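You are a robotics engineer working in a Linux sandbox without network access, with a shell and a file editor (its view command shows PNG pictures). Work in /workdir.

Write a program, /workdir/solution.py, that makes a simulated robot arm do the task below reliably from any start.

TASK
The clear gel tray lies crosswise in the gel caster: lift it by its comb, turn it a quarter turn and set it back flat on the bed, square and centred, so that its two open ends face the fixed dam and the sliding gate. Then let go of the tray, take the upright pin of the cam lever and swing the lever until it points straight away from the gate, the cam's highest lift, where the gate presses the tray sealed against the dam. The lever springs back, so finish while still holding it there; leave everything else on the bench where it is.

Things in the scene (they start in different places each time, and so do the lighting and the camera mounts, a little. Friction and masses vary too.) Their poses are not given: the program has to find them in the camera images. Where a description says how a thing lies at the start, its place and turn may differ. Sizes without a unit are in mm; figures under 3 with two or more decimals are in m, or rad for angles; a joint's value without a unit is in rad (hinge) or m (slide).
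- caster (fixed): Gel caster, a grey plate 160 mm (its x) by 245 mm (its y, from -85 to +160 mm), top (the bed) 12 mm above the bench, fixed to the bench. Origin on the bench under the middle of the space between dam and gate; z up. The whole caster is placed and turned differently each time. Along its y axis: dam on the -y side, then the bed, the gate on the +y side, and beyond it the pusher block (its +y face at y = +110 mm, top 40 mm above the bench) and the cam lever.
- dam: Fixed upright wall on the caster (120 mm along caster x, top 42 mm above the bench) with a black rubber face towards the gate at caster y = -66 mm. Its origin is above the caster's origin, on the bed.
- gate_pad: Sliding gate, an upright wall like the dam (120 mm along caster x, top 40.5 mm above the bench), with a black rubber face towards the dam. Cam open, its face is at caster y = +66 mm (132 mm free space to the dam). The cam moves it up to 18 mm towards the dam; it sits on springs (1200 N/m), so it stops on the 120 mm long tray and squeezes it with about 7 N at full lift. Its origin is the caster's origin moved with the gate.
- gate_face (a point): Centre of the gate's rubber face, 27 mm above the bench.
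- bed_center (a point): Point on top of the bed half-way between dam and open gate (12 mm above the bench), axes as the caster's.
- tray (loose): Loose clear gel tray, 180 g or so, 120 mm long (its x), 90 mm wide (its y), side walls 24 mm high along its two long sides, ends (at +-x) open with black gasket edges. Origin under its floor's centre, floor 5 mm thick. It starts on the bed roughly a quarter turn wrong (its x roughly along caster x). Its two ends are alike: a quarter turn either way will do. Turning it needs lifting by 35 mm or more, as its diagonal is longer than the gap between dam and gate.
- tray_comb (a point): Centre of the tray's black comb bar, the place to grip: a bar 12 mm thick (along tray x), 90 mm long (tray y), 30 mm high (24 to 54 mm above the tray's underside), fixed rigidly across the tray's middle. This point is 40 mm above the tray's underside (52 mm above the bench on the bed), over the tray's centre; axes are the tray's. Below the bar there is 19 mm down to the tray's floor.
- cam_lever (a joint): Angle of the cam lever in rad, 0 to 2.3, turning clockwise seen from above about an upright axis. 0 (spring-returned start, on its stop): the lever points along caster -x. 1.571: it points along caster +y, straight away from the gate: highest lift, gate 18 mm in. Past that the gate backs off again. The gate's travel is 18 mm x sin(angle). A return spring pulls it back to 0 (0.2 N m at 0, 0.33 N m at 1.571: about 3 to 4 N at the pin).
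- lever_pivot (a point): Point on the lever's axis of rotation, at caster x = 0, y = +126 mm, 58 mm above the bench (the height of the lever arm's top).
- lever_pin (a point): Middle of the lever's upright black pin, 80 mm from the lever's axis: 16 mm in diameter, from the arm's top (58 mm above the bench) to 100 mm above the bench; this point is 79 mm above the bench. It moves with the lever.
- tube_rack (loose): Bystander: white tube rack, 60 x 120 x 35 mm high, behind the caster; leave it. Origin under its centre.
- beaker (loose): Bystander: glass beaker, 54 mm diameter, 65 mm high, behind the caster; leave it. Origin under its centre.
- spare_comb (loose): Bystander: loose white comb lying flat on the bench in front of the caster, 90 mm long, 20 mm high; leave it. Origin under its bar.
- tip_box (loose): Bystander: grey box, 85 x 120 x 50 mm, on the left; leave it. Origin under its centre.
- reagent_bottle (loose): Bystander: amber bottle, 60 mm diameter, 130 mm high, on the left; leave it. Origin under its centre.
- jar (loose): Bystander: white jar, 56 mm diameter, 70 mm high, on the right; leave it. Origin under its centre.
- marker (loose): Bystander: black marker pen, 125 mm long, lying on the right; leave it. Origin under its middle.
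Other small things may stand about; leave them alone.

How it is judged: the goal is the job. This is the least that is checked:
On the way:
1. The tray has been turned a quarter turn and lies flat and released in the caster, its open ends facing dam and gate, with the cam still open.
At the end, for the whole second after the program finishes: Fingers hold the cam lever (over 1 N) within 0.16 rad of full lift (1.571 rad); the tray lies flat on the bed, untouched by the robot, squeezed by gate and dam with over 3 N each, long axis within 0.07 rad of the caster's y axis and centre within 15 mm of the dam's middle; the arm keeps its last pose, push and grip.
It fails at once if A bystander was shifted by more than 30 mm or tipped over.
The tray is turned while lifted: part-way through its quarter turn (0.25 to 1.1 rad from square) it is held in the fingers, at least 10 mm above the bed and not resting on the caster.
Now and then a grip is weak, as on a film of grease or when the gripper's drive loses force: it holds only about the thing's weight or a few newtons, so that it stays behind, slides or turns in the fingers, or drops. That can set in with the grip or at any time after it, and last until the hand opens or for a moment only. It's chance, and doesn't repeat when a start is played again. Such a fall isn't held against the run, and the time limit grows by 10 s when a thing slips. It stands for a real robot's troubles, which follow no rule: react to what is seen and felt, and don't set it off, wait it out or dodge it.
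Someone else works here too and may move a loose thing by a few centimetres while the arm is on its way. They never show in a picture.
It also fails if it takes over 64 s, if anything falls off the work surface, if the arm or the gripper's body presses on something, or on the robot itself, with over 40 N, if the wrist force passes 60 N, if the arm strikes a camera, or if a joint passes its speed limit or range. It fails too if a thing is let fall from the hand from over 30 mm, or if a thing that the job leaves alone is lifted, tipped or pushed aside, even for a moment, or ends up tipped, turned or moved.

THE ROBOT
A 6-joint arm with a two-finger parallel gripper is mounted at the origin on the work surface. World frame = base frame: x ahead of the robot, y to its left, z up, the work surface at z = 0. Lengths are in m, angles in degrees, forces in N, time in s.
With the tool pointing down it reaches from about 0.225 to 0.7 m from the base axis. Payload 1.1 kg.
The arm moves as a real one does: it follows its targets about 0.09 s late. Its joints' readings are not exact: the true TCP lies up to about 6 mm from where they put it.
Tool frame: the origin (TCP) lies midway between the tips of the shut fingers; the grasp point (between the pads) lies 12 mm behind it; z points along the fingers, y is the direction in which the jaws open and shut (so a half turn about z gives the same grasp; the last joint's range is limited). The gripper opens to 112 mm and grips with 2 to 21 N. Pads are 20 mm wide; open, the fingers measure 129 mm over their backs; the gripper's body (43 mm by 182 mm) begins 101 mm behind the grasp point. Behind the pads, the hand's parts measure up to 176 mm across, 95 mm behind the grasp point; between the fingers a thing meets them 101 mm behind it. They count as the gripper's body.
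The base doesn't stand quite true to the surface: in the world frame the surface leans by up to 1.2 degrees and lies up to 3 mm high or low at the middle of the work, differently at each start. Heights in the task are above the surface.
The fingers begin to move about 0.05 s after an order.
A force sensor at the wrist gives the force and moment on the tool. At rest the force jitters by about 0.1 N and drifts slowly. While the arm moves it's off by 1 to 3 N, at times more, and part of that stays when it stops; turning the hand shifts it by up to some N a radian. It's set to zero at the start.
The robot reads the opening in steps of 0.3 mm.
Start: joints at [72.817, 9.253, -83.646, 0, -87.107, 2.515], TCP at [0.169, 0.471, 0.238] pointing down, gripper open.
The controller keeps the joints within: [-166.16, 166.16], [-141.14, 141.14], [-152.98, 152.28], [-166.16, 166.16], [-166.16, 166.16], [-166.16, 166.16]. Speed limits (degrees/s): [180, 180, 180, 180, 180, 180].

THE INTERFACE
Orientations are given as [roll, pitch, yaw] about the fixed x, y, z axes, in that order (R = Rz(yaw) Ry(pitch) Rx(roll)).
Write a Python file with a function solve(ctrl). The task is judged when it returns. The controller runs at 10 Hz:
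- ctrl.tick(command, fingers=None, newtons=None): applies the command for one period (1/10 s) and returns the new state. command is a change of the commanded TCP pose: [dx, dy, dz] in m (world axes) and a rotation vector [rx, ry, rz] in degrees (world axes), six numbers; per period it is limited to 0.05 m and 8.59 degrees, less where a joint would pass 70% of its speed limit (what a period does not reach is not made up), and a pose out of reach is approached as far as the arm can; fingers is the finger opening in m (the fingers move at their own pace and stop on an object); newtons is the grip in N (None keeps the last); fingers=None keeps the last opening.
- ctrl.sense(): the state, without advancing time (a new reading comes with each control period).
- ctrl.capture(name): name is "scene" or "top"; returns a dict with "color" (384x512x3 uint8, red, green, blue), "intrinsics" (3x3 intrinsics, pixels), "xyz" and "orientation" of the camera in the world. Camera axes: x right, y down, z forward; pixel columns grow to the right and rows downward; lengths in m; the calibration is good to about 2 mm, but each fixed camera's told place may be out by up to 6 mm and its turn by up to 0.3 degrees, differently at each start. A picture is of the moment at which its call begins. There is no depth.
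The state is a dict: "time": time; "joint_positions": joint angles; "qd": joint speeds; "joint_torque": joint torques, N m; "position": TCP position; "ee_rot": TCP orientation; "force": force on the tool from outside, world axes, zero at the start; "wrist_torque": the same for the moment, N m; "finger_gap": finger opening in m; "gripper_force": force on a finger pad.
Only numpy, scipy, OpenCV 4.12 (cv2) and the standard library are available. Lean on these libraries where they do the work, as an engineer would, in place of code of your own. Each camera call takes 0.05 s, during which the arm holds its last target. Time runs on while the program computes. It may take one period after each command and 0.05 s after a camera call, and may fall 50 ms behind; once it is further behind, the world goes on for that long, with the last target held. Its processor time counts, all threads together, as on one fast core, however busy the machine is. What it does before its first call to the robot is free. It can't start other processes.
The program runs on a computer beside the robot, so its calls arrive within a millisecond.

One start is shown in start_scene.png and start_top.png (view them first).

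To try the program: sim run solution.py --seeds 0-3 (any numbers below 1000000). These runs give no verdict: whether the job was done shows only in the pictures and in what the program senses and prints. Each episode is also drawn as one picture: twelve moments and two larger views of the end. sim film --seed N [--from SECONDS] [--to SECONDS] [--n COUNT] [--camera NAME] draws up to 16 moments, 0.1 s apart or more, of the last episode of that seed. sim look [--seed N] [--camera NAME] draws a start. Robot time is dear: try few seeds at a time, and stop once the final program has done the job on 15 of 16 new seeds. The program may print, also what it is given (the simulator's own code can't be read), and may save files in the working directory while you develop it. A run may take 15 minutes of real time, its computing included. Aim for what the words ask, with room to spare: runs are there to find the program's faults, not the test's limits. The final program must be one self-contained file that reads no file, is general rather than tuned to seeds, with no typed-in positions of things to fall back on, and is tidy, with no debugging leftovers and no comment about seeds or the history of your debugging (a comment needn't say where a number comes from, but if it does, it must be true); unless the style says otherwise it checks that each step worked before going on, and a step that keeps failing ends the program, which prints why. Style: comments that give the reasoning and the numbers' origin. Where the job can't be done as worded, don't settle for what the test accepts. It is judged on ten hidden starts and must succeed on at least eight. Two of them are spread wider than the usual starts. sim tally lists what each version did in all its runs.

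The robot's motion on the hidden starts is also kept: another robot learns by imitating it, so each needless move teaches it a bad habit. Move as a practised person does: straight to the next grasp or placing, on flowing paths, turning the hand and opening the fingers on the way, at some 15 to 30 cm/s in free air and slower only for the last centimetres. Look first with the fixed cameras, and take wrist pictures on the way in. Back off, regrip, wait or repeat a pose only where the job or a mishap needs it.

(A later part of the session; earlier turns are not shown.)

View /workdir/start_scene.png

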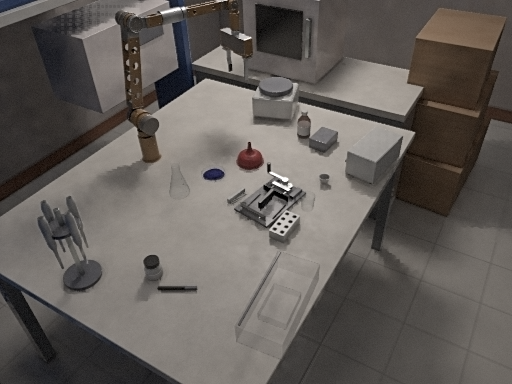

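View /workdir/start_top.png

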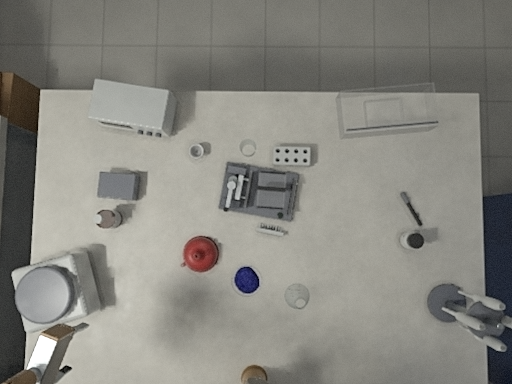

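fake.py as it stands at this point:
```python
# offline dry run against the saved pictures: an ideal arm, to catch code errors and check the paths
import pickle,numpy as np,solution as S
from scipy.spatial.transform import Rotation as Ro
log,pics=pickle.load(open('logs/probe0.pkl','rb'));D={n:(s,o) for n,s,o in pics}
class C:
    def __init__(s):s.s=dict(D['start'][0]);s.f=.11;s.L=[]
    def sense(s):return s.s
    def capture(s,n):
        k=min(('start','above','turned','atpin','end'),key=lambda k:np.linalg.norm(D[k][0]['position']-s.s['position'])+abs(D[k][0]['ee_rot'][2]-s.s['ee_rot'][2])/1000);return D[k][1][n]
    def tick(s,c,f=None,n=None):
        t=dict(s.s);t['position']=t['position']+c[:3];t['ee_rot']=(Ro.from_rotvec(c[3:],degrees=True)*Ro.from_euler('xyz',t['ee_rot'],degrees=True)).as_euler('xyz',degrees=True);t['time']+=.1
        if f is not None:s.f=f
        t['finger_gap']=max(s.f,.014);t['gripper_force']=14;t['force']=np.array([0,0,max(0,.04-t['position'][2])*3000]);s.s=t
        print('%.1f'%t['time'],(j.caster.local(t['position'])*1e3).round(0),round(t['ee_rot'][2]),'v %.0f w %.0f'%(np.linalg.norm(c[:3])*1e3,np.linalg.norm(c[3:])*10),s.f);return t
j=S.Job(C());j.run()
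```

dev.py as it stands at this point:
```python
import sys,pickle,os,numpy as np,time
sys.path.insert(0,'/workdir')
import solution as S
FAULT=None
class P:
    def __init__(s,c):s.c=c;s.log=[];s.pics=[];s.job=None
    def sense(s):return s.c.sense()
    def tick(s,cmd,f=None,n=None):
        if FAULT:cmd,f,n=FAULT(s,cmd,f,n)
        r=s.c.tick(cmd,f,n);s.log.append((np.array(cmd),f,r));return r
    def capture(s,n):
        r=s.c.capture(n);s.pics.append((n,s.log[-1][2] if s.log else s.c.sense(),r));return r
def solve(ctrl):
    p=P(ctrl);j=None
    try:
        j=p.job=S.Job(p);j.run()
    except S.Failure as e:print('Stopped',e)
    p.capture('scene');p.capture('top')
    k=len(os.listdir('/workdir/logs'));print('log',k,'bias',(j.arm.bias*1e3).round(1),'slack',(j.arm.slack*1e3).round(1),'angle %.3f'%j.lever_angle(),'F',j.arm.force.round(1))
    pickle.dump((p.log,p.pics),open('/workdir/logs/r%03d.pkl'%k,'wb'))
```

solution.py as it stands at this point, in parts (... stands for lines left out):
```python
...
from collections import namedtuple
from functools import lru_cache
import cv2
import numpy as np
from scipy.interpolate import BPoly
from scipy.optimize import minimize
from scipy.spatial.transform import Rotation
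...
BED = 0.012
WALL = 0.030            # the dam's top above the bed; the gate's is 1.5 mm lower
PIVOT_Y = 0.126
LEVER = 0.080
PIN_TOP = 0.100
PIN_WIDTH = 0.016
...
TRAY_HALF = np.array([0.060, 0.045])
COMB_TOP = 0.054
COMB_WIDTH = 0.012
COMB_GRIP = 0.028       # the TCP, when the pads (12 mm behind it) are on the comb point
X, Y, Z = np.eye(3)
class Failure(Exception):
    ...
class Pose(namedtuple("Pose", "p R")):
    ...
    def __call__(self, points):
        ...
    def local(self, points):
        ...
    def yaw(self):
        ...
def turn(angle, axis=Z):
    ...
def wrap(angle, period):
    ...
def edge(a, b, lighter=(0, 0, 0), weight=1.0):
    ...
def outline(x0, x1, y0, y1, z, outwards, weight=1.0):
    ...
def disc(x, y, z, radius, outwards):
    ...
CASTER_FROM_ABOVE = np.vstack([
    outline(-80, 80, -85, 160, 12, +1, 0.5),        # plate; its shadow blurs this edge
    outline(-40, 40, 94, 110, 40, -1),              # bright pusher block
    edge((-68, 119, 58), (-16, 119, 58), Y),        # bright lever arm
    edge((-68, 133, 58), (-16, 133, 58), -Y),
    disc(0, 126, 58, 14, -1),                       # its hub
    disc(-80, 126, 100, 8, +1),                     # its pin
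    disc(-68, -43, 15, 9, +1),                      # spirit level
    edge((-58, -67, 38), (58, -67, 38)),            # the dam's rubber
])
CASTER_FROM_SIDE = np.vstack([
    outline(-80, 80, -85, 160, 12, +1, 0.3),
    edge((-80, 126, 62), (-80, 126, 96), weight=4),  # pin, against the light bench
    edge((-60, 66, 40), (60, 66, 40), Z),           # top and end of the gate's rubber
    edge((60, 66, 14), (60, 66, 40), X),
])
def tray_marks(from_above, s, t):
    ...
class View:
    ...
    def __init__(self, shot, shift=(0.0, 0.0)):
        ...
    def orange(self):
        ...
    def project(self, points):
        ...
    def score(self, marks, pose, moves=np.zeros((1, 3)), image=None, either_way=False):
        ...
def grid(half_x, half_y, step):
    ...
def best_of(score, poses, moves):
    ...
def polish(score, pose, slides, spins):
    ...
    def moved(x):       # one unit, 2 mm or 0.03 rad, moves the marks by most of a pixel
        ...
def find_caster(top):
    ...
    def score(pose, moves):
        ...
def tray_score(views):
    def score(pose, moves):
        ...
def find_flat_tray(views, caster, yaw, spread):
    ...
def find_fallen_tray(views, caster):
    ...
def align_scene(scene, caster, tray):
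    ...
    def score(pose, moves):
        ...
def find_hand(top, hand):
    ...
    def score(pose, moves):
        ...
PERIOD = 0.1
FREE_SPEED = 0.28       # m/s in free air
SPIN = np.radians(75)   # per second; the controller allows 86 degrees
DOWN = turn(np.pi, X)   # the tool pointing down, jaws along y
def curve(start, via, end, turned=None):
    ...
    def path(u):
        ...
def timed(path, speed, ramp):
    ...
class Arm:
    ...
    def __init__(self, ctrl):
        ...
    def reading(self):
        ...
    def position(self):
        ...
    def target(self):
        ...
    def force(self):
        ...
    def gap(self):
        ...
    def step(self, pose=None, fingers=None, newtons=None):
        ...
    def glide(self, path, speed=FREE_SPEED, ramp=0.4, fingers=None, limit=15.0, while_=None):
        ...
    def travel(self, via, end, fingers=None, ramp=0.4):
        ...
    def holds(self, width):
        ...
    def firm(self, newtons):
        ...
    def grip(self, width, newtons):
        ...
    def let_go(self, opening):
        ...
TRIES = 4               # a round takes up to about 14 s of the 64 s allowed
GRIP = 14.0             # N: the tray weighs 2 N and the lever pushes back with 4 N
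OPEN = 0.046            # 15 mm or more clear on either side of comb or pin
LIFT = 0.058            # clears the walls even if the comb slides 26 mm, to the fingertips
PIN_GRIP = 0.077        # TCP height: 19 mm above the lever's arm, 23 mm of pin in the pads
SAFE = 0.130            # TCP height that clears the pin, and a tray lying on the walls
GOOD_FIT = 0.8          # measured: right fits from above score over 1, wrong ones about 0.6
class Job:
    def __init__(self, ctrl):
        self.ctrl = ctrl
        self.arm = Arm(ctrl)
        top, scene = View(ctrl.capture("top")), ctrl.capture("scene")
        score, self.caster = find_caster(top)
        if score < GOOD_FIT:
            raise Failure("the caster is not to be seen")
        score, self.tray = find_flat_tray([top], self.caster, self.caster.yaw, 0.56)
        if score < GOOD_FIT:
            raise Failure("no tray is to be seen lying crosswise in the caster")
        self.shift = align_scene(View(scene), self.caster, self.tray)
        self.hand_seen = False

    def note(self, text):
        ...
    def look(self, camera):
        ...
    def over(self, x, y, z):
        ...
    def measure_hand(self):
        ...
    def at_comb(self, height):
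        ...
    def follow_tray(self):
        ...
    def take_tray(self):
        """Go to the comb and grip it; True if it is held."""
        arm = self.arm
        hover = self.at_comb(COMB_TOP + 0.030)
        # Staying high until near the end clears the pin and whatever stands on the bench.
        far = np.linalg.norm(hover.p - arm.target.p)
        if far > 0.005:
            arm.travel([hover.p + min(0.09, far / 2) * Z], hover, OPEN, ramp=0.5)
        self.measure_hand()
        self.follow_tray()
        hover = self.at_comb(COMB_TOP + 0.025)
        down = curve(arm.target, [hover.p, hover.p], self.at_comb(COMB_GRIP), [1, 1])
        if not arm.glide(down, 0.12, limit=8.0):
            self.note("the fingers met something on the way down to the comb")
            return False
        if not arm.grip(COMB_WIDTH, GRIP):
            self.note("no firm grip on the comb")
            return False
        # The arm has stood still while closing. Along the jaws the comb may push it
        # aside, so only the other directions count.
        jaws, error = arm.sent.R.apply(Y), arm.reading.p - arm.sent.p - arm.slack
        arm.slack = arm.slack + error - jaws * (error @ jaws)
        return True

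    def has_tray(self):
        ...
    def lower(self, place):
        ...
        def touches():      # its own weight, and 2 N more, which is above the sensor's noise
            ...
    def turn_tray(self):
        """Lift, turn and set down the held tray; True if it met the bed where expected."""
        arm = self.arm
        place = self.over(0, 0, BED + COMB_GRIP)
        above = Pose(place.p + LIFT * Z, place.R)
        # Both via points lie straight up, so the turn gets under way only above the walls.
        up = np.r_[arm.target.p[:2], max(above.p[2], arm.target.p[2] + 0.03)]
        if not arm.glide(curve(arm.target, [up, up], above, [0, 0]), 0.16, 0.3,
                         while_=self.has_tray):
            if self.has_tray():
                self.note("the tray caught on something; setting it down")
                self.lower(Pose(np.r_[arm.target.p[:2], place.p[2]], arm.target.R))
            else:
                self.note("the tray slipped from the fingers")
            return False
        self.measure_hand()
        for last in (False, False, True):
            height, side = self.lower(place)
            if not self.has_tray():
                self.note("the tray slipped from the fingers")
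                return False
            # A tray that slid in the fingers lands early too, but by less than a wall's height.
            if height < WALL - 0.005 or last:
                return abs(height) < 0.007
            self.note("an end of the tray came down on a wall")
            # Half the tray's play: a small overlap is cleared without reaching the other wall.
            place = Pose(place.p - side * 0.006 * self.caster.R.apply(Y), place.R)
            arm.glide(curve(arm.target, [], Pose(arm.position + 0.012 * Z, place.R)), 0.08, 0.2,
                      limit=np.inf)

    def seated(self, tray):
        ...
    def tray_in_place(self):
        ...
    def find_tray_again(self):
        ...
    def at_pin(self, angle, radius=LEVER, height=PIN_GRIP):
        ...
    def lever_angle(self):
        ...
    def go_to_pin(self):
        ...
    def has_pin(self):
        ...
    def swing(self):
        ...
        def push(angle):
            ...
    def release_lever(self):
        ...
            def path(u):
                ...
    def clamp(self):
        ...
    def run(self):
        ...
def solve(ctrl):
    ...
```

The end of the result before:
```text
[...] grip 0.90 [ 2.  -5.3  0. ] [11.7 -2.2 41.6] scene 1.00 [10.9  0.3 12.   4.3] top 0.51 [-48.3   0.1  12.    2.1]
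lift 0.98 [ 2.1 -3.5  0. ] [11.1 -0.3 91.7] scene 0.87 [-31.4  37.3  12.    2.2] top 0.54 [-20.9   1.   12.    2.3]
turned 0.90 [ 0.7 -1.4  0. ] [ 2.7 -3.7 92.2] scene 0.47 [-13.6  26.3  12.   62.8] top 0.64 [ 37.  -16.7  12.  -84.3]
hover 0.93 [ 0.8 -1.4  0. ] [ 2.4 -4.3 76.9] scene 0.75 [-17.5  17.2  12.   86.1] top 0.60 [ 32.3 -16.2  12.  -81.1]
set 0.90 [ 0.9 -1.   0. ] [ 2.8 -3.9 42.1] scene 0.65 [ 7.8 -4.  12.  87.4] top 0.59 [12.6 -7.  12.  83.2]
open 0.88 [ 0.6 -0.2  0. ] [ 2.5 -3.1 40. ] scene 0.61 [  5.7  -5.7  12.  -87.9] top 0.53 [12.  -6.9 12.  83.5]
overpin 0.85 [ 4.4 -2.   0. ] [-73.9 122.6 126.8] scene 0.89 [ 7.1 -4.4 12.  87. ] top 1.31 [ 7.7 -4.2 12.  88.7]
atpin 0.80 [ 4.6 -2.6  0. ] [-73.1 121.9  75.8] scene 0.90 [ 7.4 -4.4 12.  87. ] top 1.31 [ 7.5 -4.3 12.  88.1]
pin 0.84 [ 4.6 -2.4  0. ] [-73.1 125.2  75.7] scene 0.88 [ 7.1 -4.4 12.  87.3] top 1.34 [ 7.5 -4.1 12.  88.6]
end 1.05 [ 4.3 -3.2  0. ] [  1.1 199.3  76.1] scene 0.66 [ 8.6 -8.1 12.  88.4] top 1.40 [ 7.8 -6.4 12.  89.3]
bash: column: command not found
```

```bash
cd /workdir; python3 fake.py | paste - - - | expand -t 8; cat > t2.py <<'E'
from solution import *
import pickle
np.set_printoptions(suppress=True,precision=2,linewidth=220)
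log,pics=pickle.load(open('logs/probe0.pkl','rb'))
for n,s,o in pics[1:]:
    h=Pose(s['position'],Rotation.from_euler('xyz',s['ee_rot'],degrees=True));top=View(o['top']);og=top.orange()
    b=find_hand(top,h)[1];J=h.R.apply(Y);A=h.R.apply(X);h2=Pose(h.p+J*(b@J),h.R)
    d=np.arange(-12,12.1,.5)/1000;mv=d[:,None]*A
    r=[]
    for t in(-1,1):
        for s_ in (-1,1):
            c=top.score(edge((t*21.5,s_*86,-198),(t*21.5,s_*90,-198),-t*X),h2,mv,og);r+=[(d[c.argmax()]*1e3,round(c.max(),1))]
    caps=np.vstack([edge((-20, k * 85, -198), (20, k * 85, -198), k * Y) for k in (-1, 1)])
    ends=np.vstack([edge((t*21.5,k*86,-198),(t*21.5,k*90,-198),-t*X) for t in(-1,1) for k in(-1,1)])
    sides=np.vstack([edge((t*21.5,k*45,-198),(t*21.5,k*85,-198),t*X) for t in(-1,1) for k in(-1,1)])
    c1,c2,c3=top.score(caps,h2,mv,og),top.score(ends,h2,mv,og),top.score(sides,h2,mv,either_way=True)
    print(n,'eye %.0f'%(h.local(top.eye)[0]*1e3),np.array(r).ravel(),[float(d[c.argmax()]*1e3) for c in(c1,c2,c3,c1+c2,c1+c2+.2*c3)],'exp %.1f'%(np.array([3,-1.7,0])@A))
E
python3 t2.py
```

```text
0.4 [-545.  484.  237.] 70 v 1 w 0 0.046        0.5 [-541.  480.  237.] 70 v 6 w 0 0.046        0.6 [-530.  471.  236.] 70 v 14 w 1 0.046
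0.7 [-514.  457.  234.] 71 v 22 w 1 0.046       0.8 [-494.  439.  232.] 71 v 27 w 2 0.046       0.9 [-474.  422.  230.] 71 v 27 w 2 0.046
1.0 [-453.  404.  228.] 71 v 27 w 2 0.046       1.1 [-433.  386.  226.] 71 v 27 w 2 0.046       1.2 [-412.  368.  223.] 71 v 27 w 2 0.046
1.4 [-392.  350.  221.] 72 v 27 w 2 0.046       1.5 [-372.  333.  218.] 72 v 27 w 2 0.046       1.6 [-351.  315.  216.] 72 v 27 w 2 0.046
1.7 [-331.  297.  213.] 72 v 27 w 2 0.046       1.8 [-310.  279.  210.] 72 v 27 w 2 0.046       1.9 [-290.  261.  207.] 73 v 27 w 2 0.046
2.0 [-270.  244.  204.] 73 v 27 w 2 0.046       2.1 [-249.  226.  200.] 73 v 27 w 2 0.046       2.2 [-229.  208.  197.] 73 v 27 w 2 0.046
2.3 [-209.  191.  193.] 74 v 27 w 3 0.046       2.4 [-188.  173.  189.] 74 v 27 w 3 0.046       2.5 [-168.  155.  185.] 74 v 27 w 3 0.046
2.6 [-148.  138.  180.] 74 v 27 w 3 0.046       2.7 [-128.  120.  175.] 75 v 27 w 3 0.046       2.8 [-108.  103.  170.] 75 v 27 w 3 0.046
2.9 [-88.  85. 164.] 76 v 27 w 4 0.046  3.0 [-68.  68. 157.] 76 v 27 w 4 0.046  3.1 [-48.  51. 149.] 76 v 27 w 5 0.046
3.2 [-29.  34. 139.] 77 v 27 w 5 0.046  3.3 [-12.  19. 127.] 78 v 26 w 6 0.046  3.4 [  1.   8. 114.] 78 v 21 w 7 0.046
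3.5 [  6.   4. 102.] 79 v 13 w 6 0.046  3.6 [ 6.  3. 97.] 79 v 5 w 3 0.046      3.7 [ 6.  3. 96.] 79 v 1 w 0 0.046
3.8 [ 6.  3. 96.] 79 v 0 w 0 0.046      3.9 [ 4.  5. 93.] 79 v 4 w 0 0.046      4.0 [ 3.  6. 85.] 79 v 8 w 0 0.046
4.1 [ 3.  6. 74.] 79 v 11 w 0 0.046     4.2 [ 3.  7. 63.] 79 v 11 w 0 0.046     4.3 [ 3.  7. 52.] 79 v 11 w 0 0.046
4.4 [ 3.  7. 44.] 79 v 8 w 0 0.046      4.5 [ 3.  7. 40.] 79 v 4 w 0 0.046      4.6 [ 3.  7. 40.] 79 v 0 w 0 0.046
4.7 [ 3.  7. 40.] 79 v 0 w 0 0.0        4.8 [ 3.  7. 41.] 79 v 1 w 0 0.0        4.8 [ 3.  7. 49.] 79 v 8 w 0 0.0
4.9 [ 2.  7. 64.] 79 v 15 w 4 0.0       5.0 [ 2.  6. 79.] 76 v 15 w 24 0.0      5.1 [ 2.  6. 88.] 70 v 10 w 59 0.0
5.2 [ 1.  6. 93.] 63 v 4 w 72 0.0       5.3 [ 1.  6. 95.] 56 v 2 w 74 0.0       5.4 [ 0.  6. 96.] 48 v 1 w 74 0.0
5.5 [-0.  5. 97.] 41 v 1 w 75 0.0       5.6 [-1.  5. 97.] 33 v 1 w 75 0.0       5.7 [-1.  5. 98.] 26 v 1 w 75 0.0
5.8 [-2.  5. 98.] 18 v 1 w 75 0.0       5.9 [-2.  4. 98.] 11 v 1 w 75 0.0       6.0 [-3.  4. 98.] 3 v 1 w 75 0.0
6.1 [-3.  4. 98.] -4 v 1 w 75 0.0       6.2 [-4.  4. 98.] -11 v 1 w 70 0.0      6.3 [-4.  3. 98.] -15 v 0 w 38 0.0
6.4 [-4.  3. 98.] -15 v 0 w 5 0.0       6.5 [-4.  4. 96.] -15 v 2 w 0 0.0       6.6 [-4.  5. 92.] -15 v 4 w 0 0.0
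6.7 [-4.  6. 86.] -15 v 6 w 0 0.0       6.8 [-4.  6. 80.] -15 v 6 w 0 0.0       6.9 [-4.  6. 74.] -15 v 6 w 0 0.0
7.0 [-4.  6. 68.] -15 v 6 w 0 0.0       7.1 [-4.  6. 62.] -15 v 6 w 0 0.0       7.2 [-4.  6. 56.] -15 v 6 w 0 0.0
7.3 [-4.  6. 50.] -15 v 6 w 0 0.0       7.4 [-4.  6. 47.] -15 v 4 w 0 0.0       7.5 [-4.  6. 44.] -15 v 2 w 0 0.0
7.6 [-4.  6. 43.] -15 v 2 w 0 0.0       7.7 [-4.  6. 41.] -15 v 2 w 0 0.0       7.8 [-4.  6. 40.] -15 v 1 w 0 0.0
7.9 [-4.  6. 38.] -15 v 2 w 0 0.0       8.0 [-4.  6. 38.] -15 v 0 w 0 0.0       8.1 [-4.  6. 38.] -15 v 0 w 0 0.046
8.2 [-4.  6. 39.] -15 v 1 w 0 0.046     8.3 [-4.  6. 43.] -15 v 4 w 0 0.046     8.4 [-4.  7. 54.] -15 v 10 w 0 0.046
8.5 [-7. 10. 70.] -15 v 17 w 0 0.046    8.6 [-11.  18.  88.] -15 v 20 w 0 0.046 8.7 [-18.  29. 104.] -15 v 21 w 0 0.046
8.8 [-27.  42. 117.] -15 v 21 w 0 0.046 8.9 [-37.  58. 127.] -15 v 21 w 0 0.046 9.0 [-48.  75. 135.] -15 v 21 w 0 0.046
9.1 [-59.  92. 138.] -15 v 21 w 0 0.046 9.2 [-70. 109. 138.] -15 v 21 w 0 0.046 9.3 [-79. 125. 128.] -15 v 21 w 0 0.046
9.4 [-83. 131. 109.] -15 v 20 w 0 0.046 9.5 [-84. 132.  92.] -15 v 17 w 0 0.046 9.6 [-84. 132.  82.] -15 v 10 w 0 0.046
9.7 [-84. 132.  78.] -15 v 4 w 0 0.046  9.8 [-84. 132.  77.] -15 v 1 w 0 0.046  9.9 [-84. 132.  77.] -15 v 0 w 0 0.0
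10.0 [-84. 132.  77.] -15 v 0 w 2 0.0   10.1 [-84. 135.  77.] -17 v 3 w 19 0.0  10.2 [-83. 141.  77.] -22 v 6 w 43 0.0
10.3 [-82. 149.  77.] -28 v 8 w 60 0.0  10.4 [-80. 157.  77.] -34 v 9 w 62 0.0  10.5 [-76. 165.  77.] -40 v 9 w 62 0.0
10.6 [-72. 173.  77.] -46 v 9 w 62 0.0  10.7 [-67. 180.  77.] -53 v 9 w 62 0.0  10.8 [-62. 187.  77.] -59 v 9 w 62 0.0
10.9 [-55. 193.  77.] -65 v 9 w 62 0.0  11.0 [-49. 198.  77.] -71 v 9 w 62 0.0  11.1 [-41. 203.  77.] -78 v 9 w 62 0.0
11.2 [-33. 206.  77.] -84 v 9 w 62 0.0  11.3 [-25. 209.  77.] -90 v 9 w 62 0.0  11.4 [-16. 211.  77.] -96 v 9 w 62 0.0
11.5 [ -8. 212.  77.] -102 v 8 w 60 0.0 11.6 [ -2. 212.  77.] -107 v 6 w 43 0.0 11.7 [  1. 212.  77.] -108 v 3 w 19 0.0
11.8 [  1. 212.  77.] -109 v 0 w 2 0.0  11.9 [  1. 212.  77.] -109 v 0 w 0 0.0  12.0 [  1. 212.  77.] -109 v 0 w 0 0.0
12.1 [ -1. 212.  77.] -107 v 2 w 14 0.0 12.1 s: done: the tray is clamped and the lever is held 
high eye 66 [-1.5  0.7 -1.5  0.7 -0.5  1.  -2.5  0.6] [-3.5, -1.5, -0.5, -1.5, -1.5] exp -1.1
above eye 68 [-3.   1.  -2.   0.7 -5.   0.9 -4.   0.6] [-4.5, -2.5, -0.5, -3.0, -3.0] exp -1.1
down eye 68 [-3.   0.7 -8.5  1.  -1.   0.9 -3.5  0.6] [-5.5, -6.5, 0.0, -6.5, -6.0] exp -1.1
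grip eye 68 [-3.5  0.7 -8.   0.9 -1.   0.9 -3.5  0.6] [-5.0, -6.0, -2.0, -6.0, -5.5] exp -1.1
lift eye 68 [-3.   1.  -0.5  0.7 -6.   0.9 -3.   0.5] [-4.5, -3.0, -1.0, -3.0, -3.0] exp -1.1
turned eye -109 [5.5 0.6 3.  0.6 7.  0.6 0.  0.7] [1.5, 2.0, -2.0, 2.0, 1.5] exp 3.3
hover eye -109 [-8.   0.7  2.   0.6  5.   0.6  0.5  0.7] [2.5, 2.0, -2.5, 2.0, 1.5] exp 3.3
set eye -107 [-7.5  0.9  2.5  0.6  9.5  0.7  0.5  0.7] [1.5, 1.5, -2.5, 1.5, 1.0] exp 3.3
open eye -108 [-6.5  0.9  1.5  0.6  8.5  0.6  1.   0.6] [0.5, 2.0, -2.0, 2.0, 3.5] exp 3.3
overpin eye -29 [9.  0.  3.5 0.7 5.5 0.7 2.5 0.7] [5.0, 4.0, 4.0, 4.0, 4.0] exp 3.3
atpin eye -28 [11.5  0.   4.   0.7  5.5  0.6  5.   0.6] [7.5, 5.0, 3.0, 5.5, 5.0] exp 3.3
pin eye -26 [5.5 0.  5.5 0.6 5.5 0.6 4.5 0.6] [7.0, 5.0, 3.5, 5.0, 5.0] exp 3.3
end eye 150 [5.5 0.7 2.5 0.8 3.  0.6 7.5 0.6] [8.5, 3.5, 9.5, 3.5, 3.5] exp 0.8
```

```bash
cd /workdir; python3 - <<'E'
s=open('solution.py').read()
s=s.replace('''        if score < GOOD_FIT:
            self.note("the hand is not''','''        if score < 0.5:     # measured: a clear hand scores 0.8 or more
            self.note("the hand is not''')
s=s.replace('''        place = self.over(0, 0, BED + COMB_GRIP)
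''','''        gripped, place = arm.reading, self.over(0, 0, BED + COMB_GRIP)
''')
s=s.replace('''        self.measure_hand()
        for last in''','''        self.measure_hand()
        # The jaws centred the comb across its width only. This second look tells how
        # far from its middle it was taken, and the hand is set down off centre to match.
        along = Pose(gripped.p + arm.bias, gripped.R).local(self.tray(COMB_GRIP * Z))[0]
        place = Pose(place(-along * X), place.R)
        for last in''')
open('solution.py','w').write(s)
E
cat > ev.py <<'E'
from solution import *
import pickle,sys
np.set_printoptions(suppress=True,precision=1,linewidth=220)
def rel(c,t):return np.r_[c.local(t.p)*1e3,np.degrees(wrap(t.yaw-c.yaw-np.pi/2,np.pi))]
LEV=np.vstack([edge((-52,-7,58),(-16,-7,58),Y),edge((-52,7,58),(-16,7,58),-Y)])
for k in sys.argv[1:]:
    log,pics=pickle.load(open('logs/r%03d.pkl'%int(k),'rb'))
    top=View(pics[0][2]);sc,c=find_caster(top);st,t=find_flat_tray([top],c,c.yaw,.56);sh=align_scene(View(pics[1][2]),c,t)
    print('---',k,'caster',c.p*1e3,'%.0f %.2f tray %.2f'%(np.degrees(c.yaw),sc,st),rel(c,t))
    for n,s,o in pics[2:]:
        h=Pose(s['position'],Rotation.from_euler('xyz',s['ee_rot'],degrees=True));l=c.local(h.p)
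        if n=='top':
            v=View(o);a,b=find_hand(v,h);txt='hand %.2f'%a+str(c.R.inv().apply(b)*1e3)
            if l[1]>.08:a,b=find_flat_tray([v],c,c.yaw+np.pi/2,.21);txt+=' tray %.2f'%a+str(rel(c,b))
            if l[1]>.19:
                an=np.arange(1.2,1.9,.01);r=[v.score(LEV,Pose(c([0,.126,0]),c.R*turn(-x)),either_way=True)[0] for x in an];txt+=' lever %.2f'%an[np.argmax(r)]
        else:
            if l[1]>.08:continue
            v=View(o,sh);a,b=find_flat_tray([v],c,t.yaw,.42);txt='tray %.2f stay %.2f'%(a,polish(tray_score([v]),t,[X,Y],[Z])[0])+str(rel(c,b))
        print('%.1f'%s['time'],n,l*1e3,txt)
E
cat > tr.py <<'E'
from solution import *
import pickle,sys
np.set_printoptions(suppress=True,precision=1,linewidth=220)
log,pics=pickle.load(open('logs/r%03d.pkl'%int(sys.argv[1]),'rb'));c=find_caster(View(pics[0][2]))[1]
for cmd,f,s in log:
    if float(sys.argv[2])<=s['time']<=float(sys.argv[3]):print('%.2f'%s['time'],c.local(s['position'])*1e3,s['ee_rot'],'F',c.R.inv().apply(s['force']),'gap %.1f %.1f'%(s['finger_gap']*1e3,s['gripper_force']),f)
E
sim run dev.py --seeds 7; sim run dev.py --seeds 3;sim run dev.py --seeds 5; python3 ev.py 1 2 3; python3 tr.py 1 2.5 20
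```

```text
seed 7: ran (25.81 s, 3.01 s of it while the program computed)
  peaks (forces smoothed over 0.04 s; joint_speed as a share of its limit): {'wrist_N': 5.93, 'joint_speed': 0.41}
  printed:
    10.2 s: the tray does not lie as it should
    12.8 s: the tray does not lie as it should
    16.0 s: the tray does not lie as it should
    19.2 s: the tray does not lie as it should
    22.4 s: the tray does not lie as it should
    Stopped the tray could not be seated and clamped
    log 1 bias [-4.  -4.1  0. ] slack [-0.  -0.7  1.9] angle 0.558 F [ 0.1  0.5 -0. ]
seed 7 drawn, picture: /workdir/pics/film_14_7.png
1 run
seed 3: ran (16.68 s, 0.08 s of it while the program computed)
  peaks (forces smoothed over 0.04 s; joint_speed as a share of its limit): {'wrist_N': 6.05, 'joint_speed': 0.41}
  printed:
    5.4 s: the tray slipped from the fingers
    15.2 s: done: the tray is clamped and the lever is held
    log 2 bias [-1.9 -4.9  0. ] slack [-0.1 -1.1  1.8] angle 1.565 F [-5.8 -0.9 -0.1]
seed 3 drawn, picture: /workdir/pics/film_15_3.png
1 run
seed 5: ran (14.44 s, 0.09 s of it while the program computed)
  peaks (forces smoothed over 0.04 s; joint_speed as a share of its limit): {'wrist_N': 7.4, 'joint_speed': 0.4}
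  printed:
    13.0 s: done: the tray is clamped and the lever is held
    log 3 bias [-3.5 -3.7  0. ] slack [-0.3 -0.9  0.2] angle 1.569 F [-5.  -1.6  2. ]
seed 5 drawn, picture: /workdir/pics/film_16_5.png
1 run
--- 1 caster [690.9 -73.7   0. ] -9 1.52 tray 1.11 [ -3.5   2.8  12.  -84.1]
3.5 top [-4.4  0.  99.2] hand 1.04[-3.3 -6.9  0. ]
3.5 scene [-4.4  0.  99.2] tray 0.89 stay 0.89[ -4.2   2.8  12.  -82.8]
6.8 top [  2.8   7.8 100. ] hand 0.81[-2.  -4.6  0. ]
10.2 top [-77.7 132.8  79.3] hand 0.65[ 7.9 -5.8  0. ] tray 0.76[ 4.4 -2.1 12.   0.2]
11.0 top [-78.5 179.4 129.4] hand 0.98[-3.  -8.1  0. ] tray 0.73[ 4.7 -2.8 12.   0.4]
12.8 top [-76.6 129.7  79.1] hand 0.61[-2.3 -6.7  0. ] tray 0.75[ 4.1 -2.3 12.   0.4]
14.2 top [-78.7 181.9 130.7] hand 0.96[-2.3 -9.7  0. ] tray 0.76[ 4.1 -2.2 12.   0.5]
16.0 top [-76.6 129.7  79.1] hand 0.61[-1.3 -4.8  0. ] tray 0.75[ 3.8 -3.  12.   0.9]
17.4 top [-78.7 181.9 130.7] hand 0.97[-2.3 -9.   0. ] tray 0.77[ 4.  -2.  12.   0.4]
19.2 top [-76.6 129.7  79.1] hand 0.60[-2.3 -6.8  0. ] tray 0.75[ 3.6 -3.2 12.   1. ]
20.6 top [-78.7 181.9 130.7] hand 0.98[-2.2 -9.5  0. ] tray 0.78[ 4.2 -1.6 12.   0. ]
22.4 top [-76.6 129.7  79.2] hand 0.60[-2.5 -6.1  0. ] tray 0.76[ 3.7 -2.2 12.   0.4]
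23.8 top [-78.7 181.9 130.7] hand 0.99[-2.4 -9.7  0. ] tray 0.73[ 4.2 -2.9 12.   0.2]
23.8 top [-78.7 181.9 130.7] hand 0.99[ -1.9 -10.9   0. ] tray 0.79[ 3.9 -2.  12.   0.6]
--- 2 caster [ 585.6 -126.3    0. ] 3 1.31 tray 1.45 [-9.5 -1.5 12.  82.9]
3.5 top [-10.7  -3.6  99.9] hand 0.98[-1.1 -6.3  0. ]
3.5 scene [-10.7  -3.6  99.9] tray 1.32 stay 1.32[-9.   2.6 12.  83.2]
6.1 scene [-8.4  3.7 95.5] tray 1.17 stay 1.16[-13.9   1.7  12.   82.1]
6.1 top [-8.4  3.7 95.5] hand 0.97[-2.2 -6.   0. ]
6.1 scene [-8.4  3.7 95.5] tray 1.18 stay 1.17[-14.4  -0.1  12.   83.3]
9.3 top [ 1.7  6.8 99.4] hand 1.00[-1.2 -4.8  0. ]
12.7 top [-77.  132.2  80.2] hand 0.69[-1.2 -4.9  0. ] tray 1.16[ 5.1 -2.5 12.  -1.3]
15.2 top [  1.7 211.7  79.5] hand 1.02[ 0.3 -7.4  0. ] tray 1.38[ 4.1 -7.5 12.  -0.1] lever 1.64
15.2 top [  1.7 211.7  79.5] hand 1.01[ 0.3 -7.4  0. ] tray 1.38[ 4.  -7.5 12.  -0.1] lever 1.64
--- 3 caster [691.5 -85.8   0. ] -6 1.48 tray 1.49 [-11.8  -0.7  12.   80.4]
3.6 top [-10.5  -4.4  98. ] hand 1.00[-3.1 -4.   0. ]
3.6 scene [-10.5  -4.4  98. ] tray 1.42 stay 1.42[-12.2   3.9  12.   82.3]
6.7 top [  4.9   2.5 100.4] hand 0.90[-3.7 -4.1  0. ]
10.4 top [-74.9 132.1  80.1] hand 0.59[-1.6 -0.8  0. ] tray 1.07[ 4.2 -0.3 12.  -0.5]
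13.0 top [  2.9 206.1  78.7] hand 1.03[-2.4 -6.3  0. ] tray 1.60[ 4.6 -5.9 12.  -0.3] lever 1.61
13.0 top [  2.9 206.1  78.7] hand 1.03[-1.3 -5.8  0. ] tray 1.60[ 4.8 -5.9 12.  -0.3] lever 1.61
2.50 [-167.2  127.5  181.5] [179.9  -0.1  78.7] F [ 2.   0.8 -0.8] gap 46.1 0.0 0.046
2.60 [-145.2  111.   176.5] [179.9  -0.1  79.3] F [-0.1 -0.9  0.6] gap 46.1 0.0 0.046
2.70 [-123.5   94.4  171. ] [179.8  -0.1  80. ] F [1.4 0.7 1.6] gap 46.1 0.0 0.046
2.80 [-102.    77.9  164.8] [179.8  -0.1  80.7] F [-0.3 -0.3 -0.5] gap 46.1 0.0 0.046
2.90 [-80.6  61.6 157.7] [179.8  -0.1  81.5] F [-1.8 -0.5 -1.4] gap 46.1 0.0 0.046
3.00 [-59.5  45.4 149.5] [179.8  -0.1  82.5] F [ 0.3 -1.6  0.5] gap 46.1 0.0 0.046
3.10 [-39.2  29.8 139.5] [179.8  -0.   83.5] F [ 0.8 -1.3 -1.8] gap 46.1 0.0 0.046
3.20 [-22.   15.3 127. ] [179.8  -0.   84.7] F [ 0.9 -2.  -0.2] gap 46.1 0.0 0.046
3.30 [-10.6   2.5 113.4] [179.9   0.   85.7] F [ 0.2 -3.2 -0.2] gap 46.1 0.0 0.046
3.40 [ -6.3  -0.6 102.8] [180.   -0.   86.6] F [-0.7 -0.6  0.2] gap 46.1 0.0 0.046
3.50 [-4.4  0.  99.2] [179.8   0.   87.2] F [-0.3 -0.1 -0.1] gap 46.1 0.0 0.046
3.70 [-4.   3.9 98.6] [179.8  -0.   87.6] F [-0.2 -0.3 -0.2] gap 46.1 0.0 None
3.80 [-3.8  4.  97.5] [179.8  -0.   87.5] F [-0.1 -0.2 -0.2] gap 46.1 0.0 None
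3.90 [-2.5  6.1 94.1] [179.8  -0.   87.5] F [-1.  -0.5  1.3] gap 46.1 0.0 None
4.00 [ 0.3  8.5 87.5] [179.6  -0.   87.5] F [0.6 0.1 0.6] gap 46.1 0.0 None
4.10 [ 1.1  9.  76.5] [179.5  -0.   87.4] F [-0.5 -0.6 -0.3] gap 46.1 0.0 None
4.20 [ 0.4  9.  63.9] [179.7  -0.   87.4] F [-0.2 -1.3  0.1] gap 46.1 0.0 None
4.30 [-0.4  8.9 52.6] [179.8  -0.   87.4] F [-0.7 -0.1 -0. ] gap 46.1 0.0 None
4.40 [-0.8  8.8 45.1] [179.9  -0.   87.4] F [ 0.3 -0.6 -0.6] gap 46.1 0.0 None
4.50 [-0.8  8.9 42.1] [179.9  -0.   87.4] F [-0.2  0.3 -0.5] gap 46.1 0.0 None
4.60 [-0.5  8.9 41.9] [179.8  -0.   87.4] F [-0.1  0.2  0.1] gap 43.2 0.0 0.0
4.70 [-0.5  8.9 41.9] [179.8  -0.   87.4] F [-0.1  0.2  0.3] gap 31.5 0.0 0.0
4.80 [-0.5  8.9 41.9] [179.8  -0.   87.4] F [-0.5  0.3  0.4] gap 18.2 0.0 0.0
4.90 [-0.6  9.  41.9] [179.8  -0.   87.1] F [-0.6  0.2  0.6] gap 12.0 13.9 0.0
5.00 [-0.5  8.9 41.9] [179.8  -0.   87.2] F [-0.3 -0.   0.5] gap 12.0 13.9 None
5.10 [-1.8  8.6 42.1] [-179.9   -0.    87.4] F [-0.1  0.6  0.3] gap 12.0 13.9 None
5.20 [-5.5  8.5 46.2] [-179.2   -0.    87.3] F [-0.2 -0.3 -2.8] gap 12.0 13.8 None
5.30 [-5.   8.5 61.3] [-179.3   -0.    86.4] F [-0.8 -1.7 -2.3] gap 12.0 13.8 None
5.40 [-0.5  8.8 77.6] [179.9  -0.   83.4] F [ 1.1 -0.4 -1.6] gap 12.0 13.8 None
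5.50 [-0.2  8.7 86.8] [179.8  -0.   78. ] F [-0.   0.3 -0.3] gap 12.0 13.8 None
5.60 [-0.2  8.8 90.9] [179.9  -0.   71.4] F [ 0.3  0.2 -2.8] gap 12.0 13.8 None
5.70 [-0.2  8.7 92.7] [179.9  -0.   64.4] F [ 0.7 -0.6 -3. ] gap 12.0 13.8 None
5.80 [ 0.   8.6 94.1] [179.9   0.   57.3] F [-1.2 -0.4 -1.3] gap 12.0 13.8 None
5.90 [ 0.3  8.5 95.2] [179.9   0.   50. ] F [-0.6 -0.2 -1.1] gap 12.0 13.8 None
6.00 [ 0.6  8.4 96.2] [179.9  -0.   43. ] F [ 0.  -0.4 -1.5] gap 12.0 13.8 None
6.10 [ 0.9  8.4 97.1] [179.8  -0.   35.9] F [-0.4 -1.  -0.8] gap 12.0 13.8 None
6.20 [ 1.2  8.4 97.9] [179.8  -0.1  28.8] F [ 0.1  0.6 -1. ] gap 12.0 13.8 None
6.30 [ 1.6  8.3 98.7] [179.8  -0.1  21.7] F [-1.4 -0.9 -0.8] gap 12.0 13.8 None
6.40 [ 1.9  8.3 99.5] [179.8  -0.2  14.7] F [ 0.8 -0.3 -1.7] gap 12.0 13.8 None
6.50 [  2.3   8.2 100. ] [179.8  -0.2   7.6] F [-0.5  0.  -0.6] gap 12.0 13.8 None
6.60 [  2.5   8.1 100. ] [179.9  -0.2   0.7] F [ 0.4 -1.1 -0.8] gap 12.0 13.8 None
6.70 [  2.7   7.9 100. ] [179.9  -0.2  -5. ] F [-0.6 -0.7 -1.5] gap 12.0 13.8 None
6.80 [  2.8   7.8 100. ] [179.9  -0.2  -7.9] F [-0.3 -0.9 -1.1] gap 12.0 13.8 None
6.95 [ 3.   7.4 99.1] [179.9  -0.2  -8.6] F [-0.5 -0.3 -1. ] gap 12.0 13.8 None
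7.05 [ 3.7  6.1 96.4] [179.9  -0.1  -8.7] F [-1.1 -0.1 -0.9] gap 12.0 13.8 None
7.15 [ 5.8  5.1 93. ] [179.9  -0.3  -8.7] F [-0.4 -0.8 -0.5] gap 12.0 13.8 None
7.25 [ 6.   4.6 86.9] [179.9  -0.3  -8.6] F [-0.1 -0.8 -1.1] gap 12.0 14.0 None
7.35 [ 5.3  4.4 79.8] [179.8  -0.2  -8.6] F [ 0.8  0.7 -1.6] gap 12.0 14.0 None
7.45 [ 4.9  4.3 73.2] [179.8  -0.1  -8.6] F [-0.1 -0.6 -1.7] gap 12.0 14.0 None
7.55 [ 4.7  4.3 66.9] [179.8  -0.   -8.6] F [-0.3 -0.8 -1.2] gap 12.0 14.0 None
7.65 [ 4.6  4.2 60.8] [179.8  -0.   -8.6] F [ 0.5  0.4 -2. ] gap 12.0 14.0 None
7.75 [ 4.5  4.3 54.8] [179.8  -0.   -8.6] F [ 0.4  0.  -2.1] gap 12.0 14.0 None
7.85 [ 4.3  4.3 49.6] [179.8   0.   -8.5] F [ 0.4  0.1 -1.8] gap 12.0 14.0 None
7.95 [ 4.4  4.2 46.6] [179.8   0.   -8.5] F [ 0.  -0.4  1.1] gap 12.0 14.0 None
8.05 [ 4.1  4.  46.5] [179.8   0.   -8.7] F [-0.3 -0.6  2.5] gap 12.0 14.0 None
8.15 [ 4.8  4.1 45.9] [179.8  -0.1  -8.2] F [-0.9 -0.4  3.5] gap 12.0 14.1 None
8.25 [ 5.   3.7 45.2] [179.8  -0.2  -8.3] F [-1.5 -1.   5.3] gap 12.0 14.2 None
8.35 [ 6.4  4.  43.4] [179.8  -0.4  -8.5] F [ 1.2 -0.8 -1.6] gap 14.9 0.0 0.046
8.45 [ 3.8  3.6 39.9] [179.8   0.1  -8.5] F [-0.1 -0.1 -0.4] gap 26.6 0.0 0.046
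8.55 [ 4.   4.1 39.5] [179.8   0.1  -8.5] F [-0.1  0.2  0.2] gap 39.6 0.0 0.046
8.65 [ 3.5  3.7 39.5] [179.8   0.2  -8.6] F [ 0.2 -0.1  0.3] gap 45.2 0.0 0.046
8.75 [ 1.2  3.7 41.5] [179.8   0.6  -8.6] F [-0.1 -0.8 -1. ] gap 45.8 0.0 0.046
8.85 [ 1.   4.3 53.9] [179.8   0.5  -8.7] F [ 0.6  0.1 -0.8] gap 46.1 0.0 0.046
8.95 [-0.3  6.9 72.9] [179.8   0.2  -8.8] F [ 0.4 -0.4  0.6] gap 46.1 0.0 0.046
9.05 [-4.6 14.7 92.7] [179.8  -0.   -9. ] F [ 0.2 -0.4 -0.6] gap 46.1 0.0 0.046
9.15 [-10.3  28.7 110.9] [179.9  -0.4  -8.8] F [ 2.4 -0.5 -0.2] gap 46.1 0.0 0.046
9.25 [-19.8  44.5 123.2] [179.9  -0.4  -8.7] F [-0.1 -0.1 -1.4] gap 46.1 0.0 0.046
9.35 [-30.9  62.  131.3] [179.9  -0.2  -8.5] F [ 0.4 -0.5 -0.6] gap 46.1 0.0 0.046
9.45 [-42.9  81.1 136.5] [179.9  -0.1  -8.3] F [-1.9 -0.4 -0.2] gap 46.1 0.0 0.046
9.55 [-54.2  97.5 138.8] [179.9  -0.1  -8.3] F [0.8 0.9 0.9] gap 46.1 0.0 0.046
9.65 [-65.1 114.3 136.1] [179.9  -0.1  -8.3] F [-0.7  0.5  0.8] gap 46.1 0.0 0.046
9.75 [-73.9 127.2 124.9] [179.9  -0.   -8.3] F [ 0.1  0.6 -0.2] gap 46.1 0.0 0.046
9.85 [-79.  132.1 108.5] [179.8   0.2  -8.3] F [ 0.2  1.  -0.2] gap 46.1 0.0 0.046
9.95 [-78.9 133.2  94.1] [179.9  -0.   -8.3] F [ 0.4 -1.   0.3] gap 46.1 0.0 0.046
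10.05 [-77.7 133.5  83.9] [179.9  -0.2  -8.3] F [ 0.1  0.  -0.9] gap 46.1 0.0 0.046
10.15 [-77.7 132.8  79.3] [179.9  -0.1  -8.4] F [-0.3 -0.6 -0.8] gap 46.1 0.0 0.046
10.30 [-77.2 131.6  78.1] [179.9  -0.1  -8.5] F [-0.1 -0.1 -0. ] gap 46.1 0.0 0.046
10.40 [-78.8 130.5  78.3] [179.8   0.2  -8.6] F [-0.7 -1.5  0.3] gap 46.1 0.0 0.046
10.50 [-80.3 129.6  85.2] [179.7   0.6  -8.6] F [ 0.1 -1.4 -0.8] gap 46.1 0.0 0.046
10.60 [-79.2 130.  105.4] [179.7   0.6  -8.6] F [-0.2 -1.2  0. ] gap 46.1 0.0 0.046
10.70 [-77.6 131.7 128.6] [179.6   0.5  -9. ] F [-2.9 -1.4  1.8] gap 46.1 0.0 0.046
10.80 [-76.3 150.9 138.2] [179.8   0.   -9.1] F [-1.9 -0.3  1.1] gap 46.1 0.0 0.046
10.90 [-77.7 172.3 133.2] [179.9  -0.   -8.4] F [-1.3  1.7 -0.4] gap 46.1 0.0 0.046
11.00 [-78.5 179.4 129.4] [179.8   0.1  -8.3] F [ 0.4  1.3 -0.7] gap 46.1 0.0 0.046
11.79 [-77.2 180.6 130.1] [179.9  -0.   -8.5] F [ 0.5 -0.8 -0.5] gap 46.1 0.0 0.046
11.89 [-77.4 180.2 130.8] [179.8   0.   -8.6] F [-0.7  0.2 -0.5] gap 46.1 0.0 0.046
11.99 [-77.7 178.  133. ] [179.8   0.2  -8.5] F [ 0.4  0.7 -0.6] gap 46.1 0.0 0.046
12.09 [-77.1 170.2 139.1] [179.8   0.1  -8.5] F [-0.5  0.9 -0. ] gap 46.1 0.0 0.046
12.19 [-75.3 155.7 145. ] [179.9  -0.2  -8.5] F [0.3 0.8 1.6] gap 46.1 0.0 0.046
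12.29 [-75.2 138.1 139.1] [179.9  -0.2  -8.7] F [ 0.1 -0.5  0.3] gap 46.1 0.0 0.046
12.39 [-76.2 127.1 123.6] [179.7   0.   -9.2] F [-0.7 -0.4  0.2] gap 46.1 0.0 0.046
12.49 [-75.8 126.  107.3] [179.8  -0.2  -9.2] F [-1.2 -0.   0.2] gap 46.1 0.0 0.046
12.59 [-75.  126.6  93.1] [179.9  -0.3  -9. ] F [ 0.3 -0.6 -1.8] gap 46.1 0.0 0.046
12.69 [-76.1 128.3  83.4] [179.8  -0.2  -8.8] F [-0.8  0.  -0.3] gap 46.1 0.0 0.046
12.79 [-76.6 129.7  79.1] [179.9  -0.1  -8.7] F [-0.2 -0.5 -0.3] gap 46.1 0.0 0.046
12.94 [-76.7 130.1  78.1] [179.8  -0.1  -8.6] F [-0.2 -0.3 -0. ] gap 46.1 0.0 0.046
13.04 [-77.5 130.   78.1] [179.8   0.   -8.6] F [-0.2 -0.6 -0.1] gap 46.1 0.0 0.046
13.14 [-79.7 129.5  79.5] [179.7   0.5  -8.6] F [-1.  -0.5 -0.8] gap 46.1 0.0 0.046
13.24 [-78.7 129.9  87.6] [179.7   0.3  -8.6] F [-0.   0.2  0.1] gap 46.1 0.0 0.046
13.34 [-77.7 130.2  93.3] [179.8   0.1  -8.5] F [ 0.7 -1.1 -0.1] gap 46.1 0.0 0.046
13.49 [-77.7 130.2  95. ] [179.8   0.1  -8.5] F [ 0.1 -0.4  0. ] gap 46.1 0.0 0.046
13.59 [-78.  130.1  97.3] [179.8   0.2  -8.6] F [ 0.1 -0.7 -1.7] gap 46.1 0.0 0.046
13.69 [-78.1 130.1 106.3] [179.8   0.2  -8.6] F [-0.4 -1.2 -1.4] gap 46.1 0.0 0.046
13.79 [-77.3 131.  123.6] [179.8   0.1  -8.6] F [ 0.7 -0.7  0.5] gap 46.1 0.0 0.046
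13.89 [-75.8 135.2 140.9] [179.5  -0.1  -9. ] F [-0.3 -5.3 -0.3] gap 46.1 0.0 0.046
13.99 [-74.7 159.4 141.5] [-179.9   -0.6   -8.8] F [ 1.  -0.3 -2. ] gap 46.1 0.0 0.046
14.09 [-78.  176.1 134.5] [-180.    -0.2   -8.1] F [-0.7  0.3 -0. ] gap 46.1 0.0 0.046
14.19 [-78.7 181.9 130.7] [179.9   0.   -8.1] F [-0.4 -0.2  0.5] gap 46.1 0.0 0.046
14.98 [-77.1 180.2 129.9] [179.8  -0.   -8.6] F [ 0.  -0.9 -0.2] gap 46.1 0.0 0.046
15.08 [-77.2 180.  130.8] [179.8   0.   -8.6] F [ 0.2 -0.5  0.4] gap 46.1 0.0 0.046
15.18 [-77.6 177.9 133. ] [179.8   0.2  -8.5] F [ 0.2  0.5 -0.9] gap 46.1 0.0 0.046
15.28 [-77.  170.2 139.2] [179.8   0.1  -8.5] F [ 0.8 -0.6  0.4] gap 46.1 0.0 0.046
15.38 [-75.3 155.7 145.1] [179.9  -0.2  -8.5] F [0.7 0.3 2.6] gap 46.1 0.0 0.046
15.48 [-75.2 138.1 139.3] [179.9  -0.2  -8.8] F [-0.6  0.5  0.5] gap 46.1 0.0 0.046
15.58 [-76.3 127.1 123.6] [179.7   0.   -9.2] F [-1.2 -1.9 -1.3] gap 46.1 0.0 0.046
15.68 [-75.8 126.  107.4] [179.8  -0.2  -9.2] F [-0.   0.  -1.1] gap 46.1 0.0 0.046
15.78 [-75.  126.6  93.2] [179.9  -0.3  -9. ] F [ 1.3 -1.2 -0.2] gap 46.1 0.0 0.046
15.88 [-76.1 128.3  83.5] [179.8  -0.2  -8.8] F [-0.3 -0.  -0.2] gap 46.1 0.0 0.046
15.98 [-76.6 129.7  79.1] [179.9  -0.1  -8.7] F [-0.6 -0.6  0.1] gap 46.1 0.0 0.046
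16.13 [-76.7 130.1  78.1] [179.8  -0.1  -8.6] F [-0.2 -0.4 -0.3] gap 46.1 0.0 0.046
16.23 [-77.5 130.   78.1] [179.8   0.   -8.6] F [-0.  -0.8 -0.7] gap 46.1 0.0 0.046
16.33 [-79.7 129.5  79.5] [179.7   0.5  -8.6] F [-0.6 -0.9 -1.6] gap 46.1 0.0 0.046
16.43 [-78.7 129.8  87.7] [179.7   0.3  -8.6] F [ 0.2 -0.6  0.4] gap 46.1 0.0 0.046
16.53 [-77.7 130.2  93.3] [179.8   0.1  -8.6] F [0.3 0.  0.4] gap 46.1 0.0 0.046
16.68 [-77.7 130.2  95. ] [179.8   0.1  -8.6] F [ 0.1 -0.  -0.1] gap 46.1 0.0 0.046
16.78 [-78.  130.1  97.3] [179.8   0.2  -8.6] F [ 0.2 -0.4 -0.9] gap 46.1 0.0 0.046
16.88 [-78.1 130.1 106.3] [179.8   0.2  -8.6] F [ 0.8 -1.  -1.1] gap 46.1 0.0 0.046
16.98 [-77.3 131.  123.6] [179.8   0.1  -8.6] F [-0.3 -0.5 -1.2] gap 46.1 0.0 0.046
17.08 [-75.8 135.2 140.9] [179.5  -0.1  -9. ] F [ 0.9 -4.2  1.2] gap 46.1 0.0 0.046
17.18 [-74.8 159.4 141.5] [-179.9   -0.6   -8.8] F [ 2.7 -0.4  2.4] gap 46.1 0.0 0.046
17.28 [-78.1 176.1 134.5] [-180.    -0.2   -8.1] F [ 0.6 -0.8 -0.2] gap 46.1 0.0 0.046
17.38 [-78.7 181.9 130.7] [179.9   0.   -8.1] F [-0.4 -0.  -0.1] gap 46.1 0.0 0.046
18.18 [-77.1 180.2 129.9] [179.8  -0.   -8.6] F [-0.1 -0.5 -0.1] gap 46.1 0.0 0.046
18.28 [-77.2 180.  130.7] [179.8   0.   -8.6] F [-0.3 -0.4 -0.2] gap 46.1 0.0 0.046
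18.38 [-77.7 177.9 133. ] [179.8   0.2  -8.5] F [-0.1  0.8 -0.5] gap 46.1 0.0 0.046
18.48 [-77.  170.2 139.2] [179.8   0.1  -8.5] F [-0.6  0.4  0.3] gap 46.1 0.0 0.046
18.58 [-75.3 155.7 145.1] [179.9  -0.2  -8.5] F [-0.3  0.1  0.7] gap 46.1 0.0 0.046
18.68 [-75.2 138.1 139.2] [179.9  -0.2  -8.7] F [-0.3  0.4  0.4] gap 46.1 0.0 0.046
18.78 [-76.3 127.1 123.6] [179.7   0.   -9.2] F [-0.2 -1.   0.1] gap 46.1 0.0 0.046
18.88 [-75.8 126.  107.4] [179.8  -0.2  -9.2] F [-0.1  0.2  1.1] gap 46.1 0.0 0.046
18.98 [-75.  126.6  93.2] [179.9  -0.3  -9. ] F [ 0.3 -0.1 -0.3] gap 46.1 0.0 0.046
19.08 [-76.1 128.4  83.5] [179.8  -0.2  -8.8] F [ 0.6 -0.6 -0.6] gap 46.1 0.0 0.046
19.18 [-76.6 129.7  79.1] [179.9  -0.1  -8.7] F [ 0.5 -0.7 -0.9] gap 46.1 0.0 0.046
19.33 [-76.7 130.1  78.1] [179.9  -0.1  -8.6] F [ 0.2 -0.3 -0.3] gap 46.1 0.0 0.046
19.43 [-77.5 130.   78.1] [179.8   0.   -8.6] F [ 0.  -0.7 -0.4] gap 46.1 0.0 0.046
19.53 [-79.7 129.6  79.5] [179.7   0.5  -8.6] F [-0.6  0.2 -1.5] gap 46.1 0.0 0.046
19.63 [-78.7 129.9  87.6] [179.7   0.3  -8.6] F [ 0.  -0.4  0.6] gap 46.1 0.0 0.046
19.73 [-77.7 130.2  93.3] [179.8   0.1  -8.6] F [ 0.6 -0.2  0.1] gap 46.1 0.0 0.046
19.88 [-77.7 130.2  95. ] [179.8   0.1  -8.5] F [-0.1  0.2 -0.3] gap 46.1 0.0 0.046
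19.98 [-78.1 130.1  97.3] [179.8   0.2  -8.6] F [-0.5 -0.6 -0.7] gap 46.1 0.0 0.046
```

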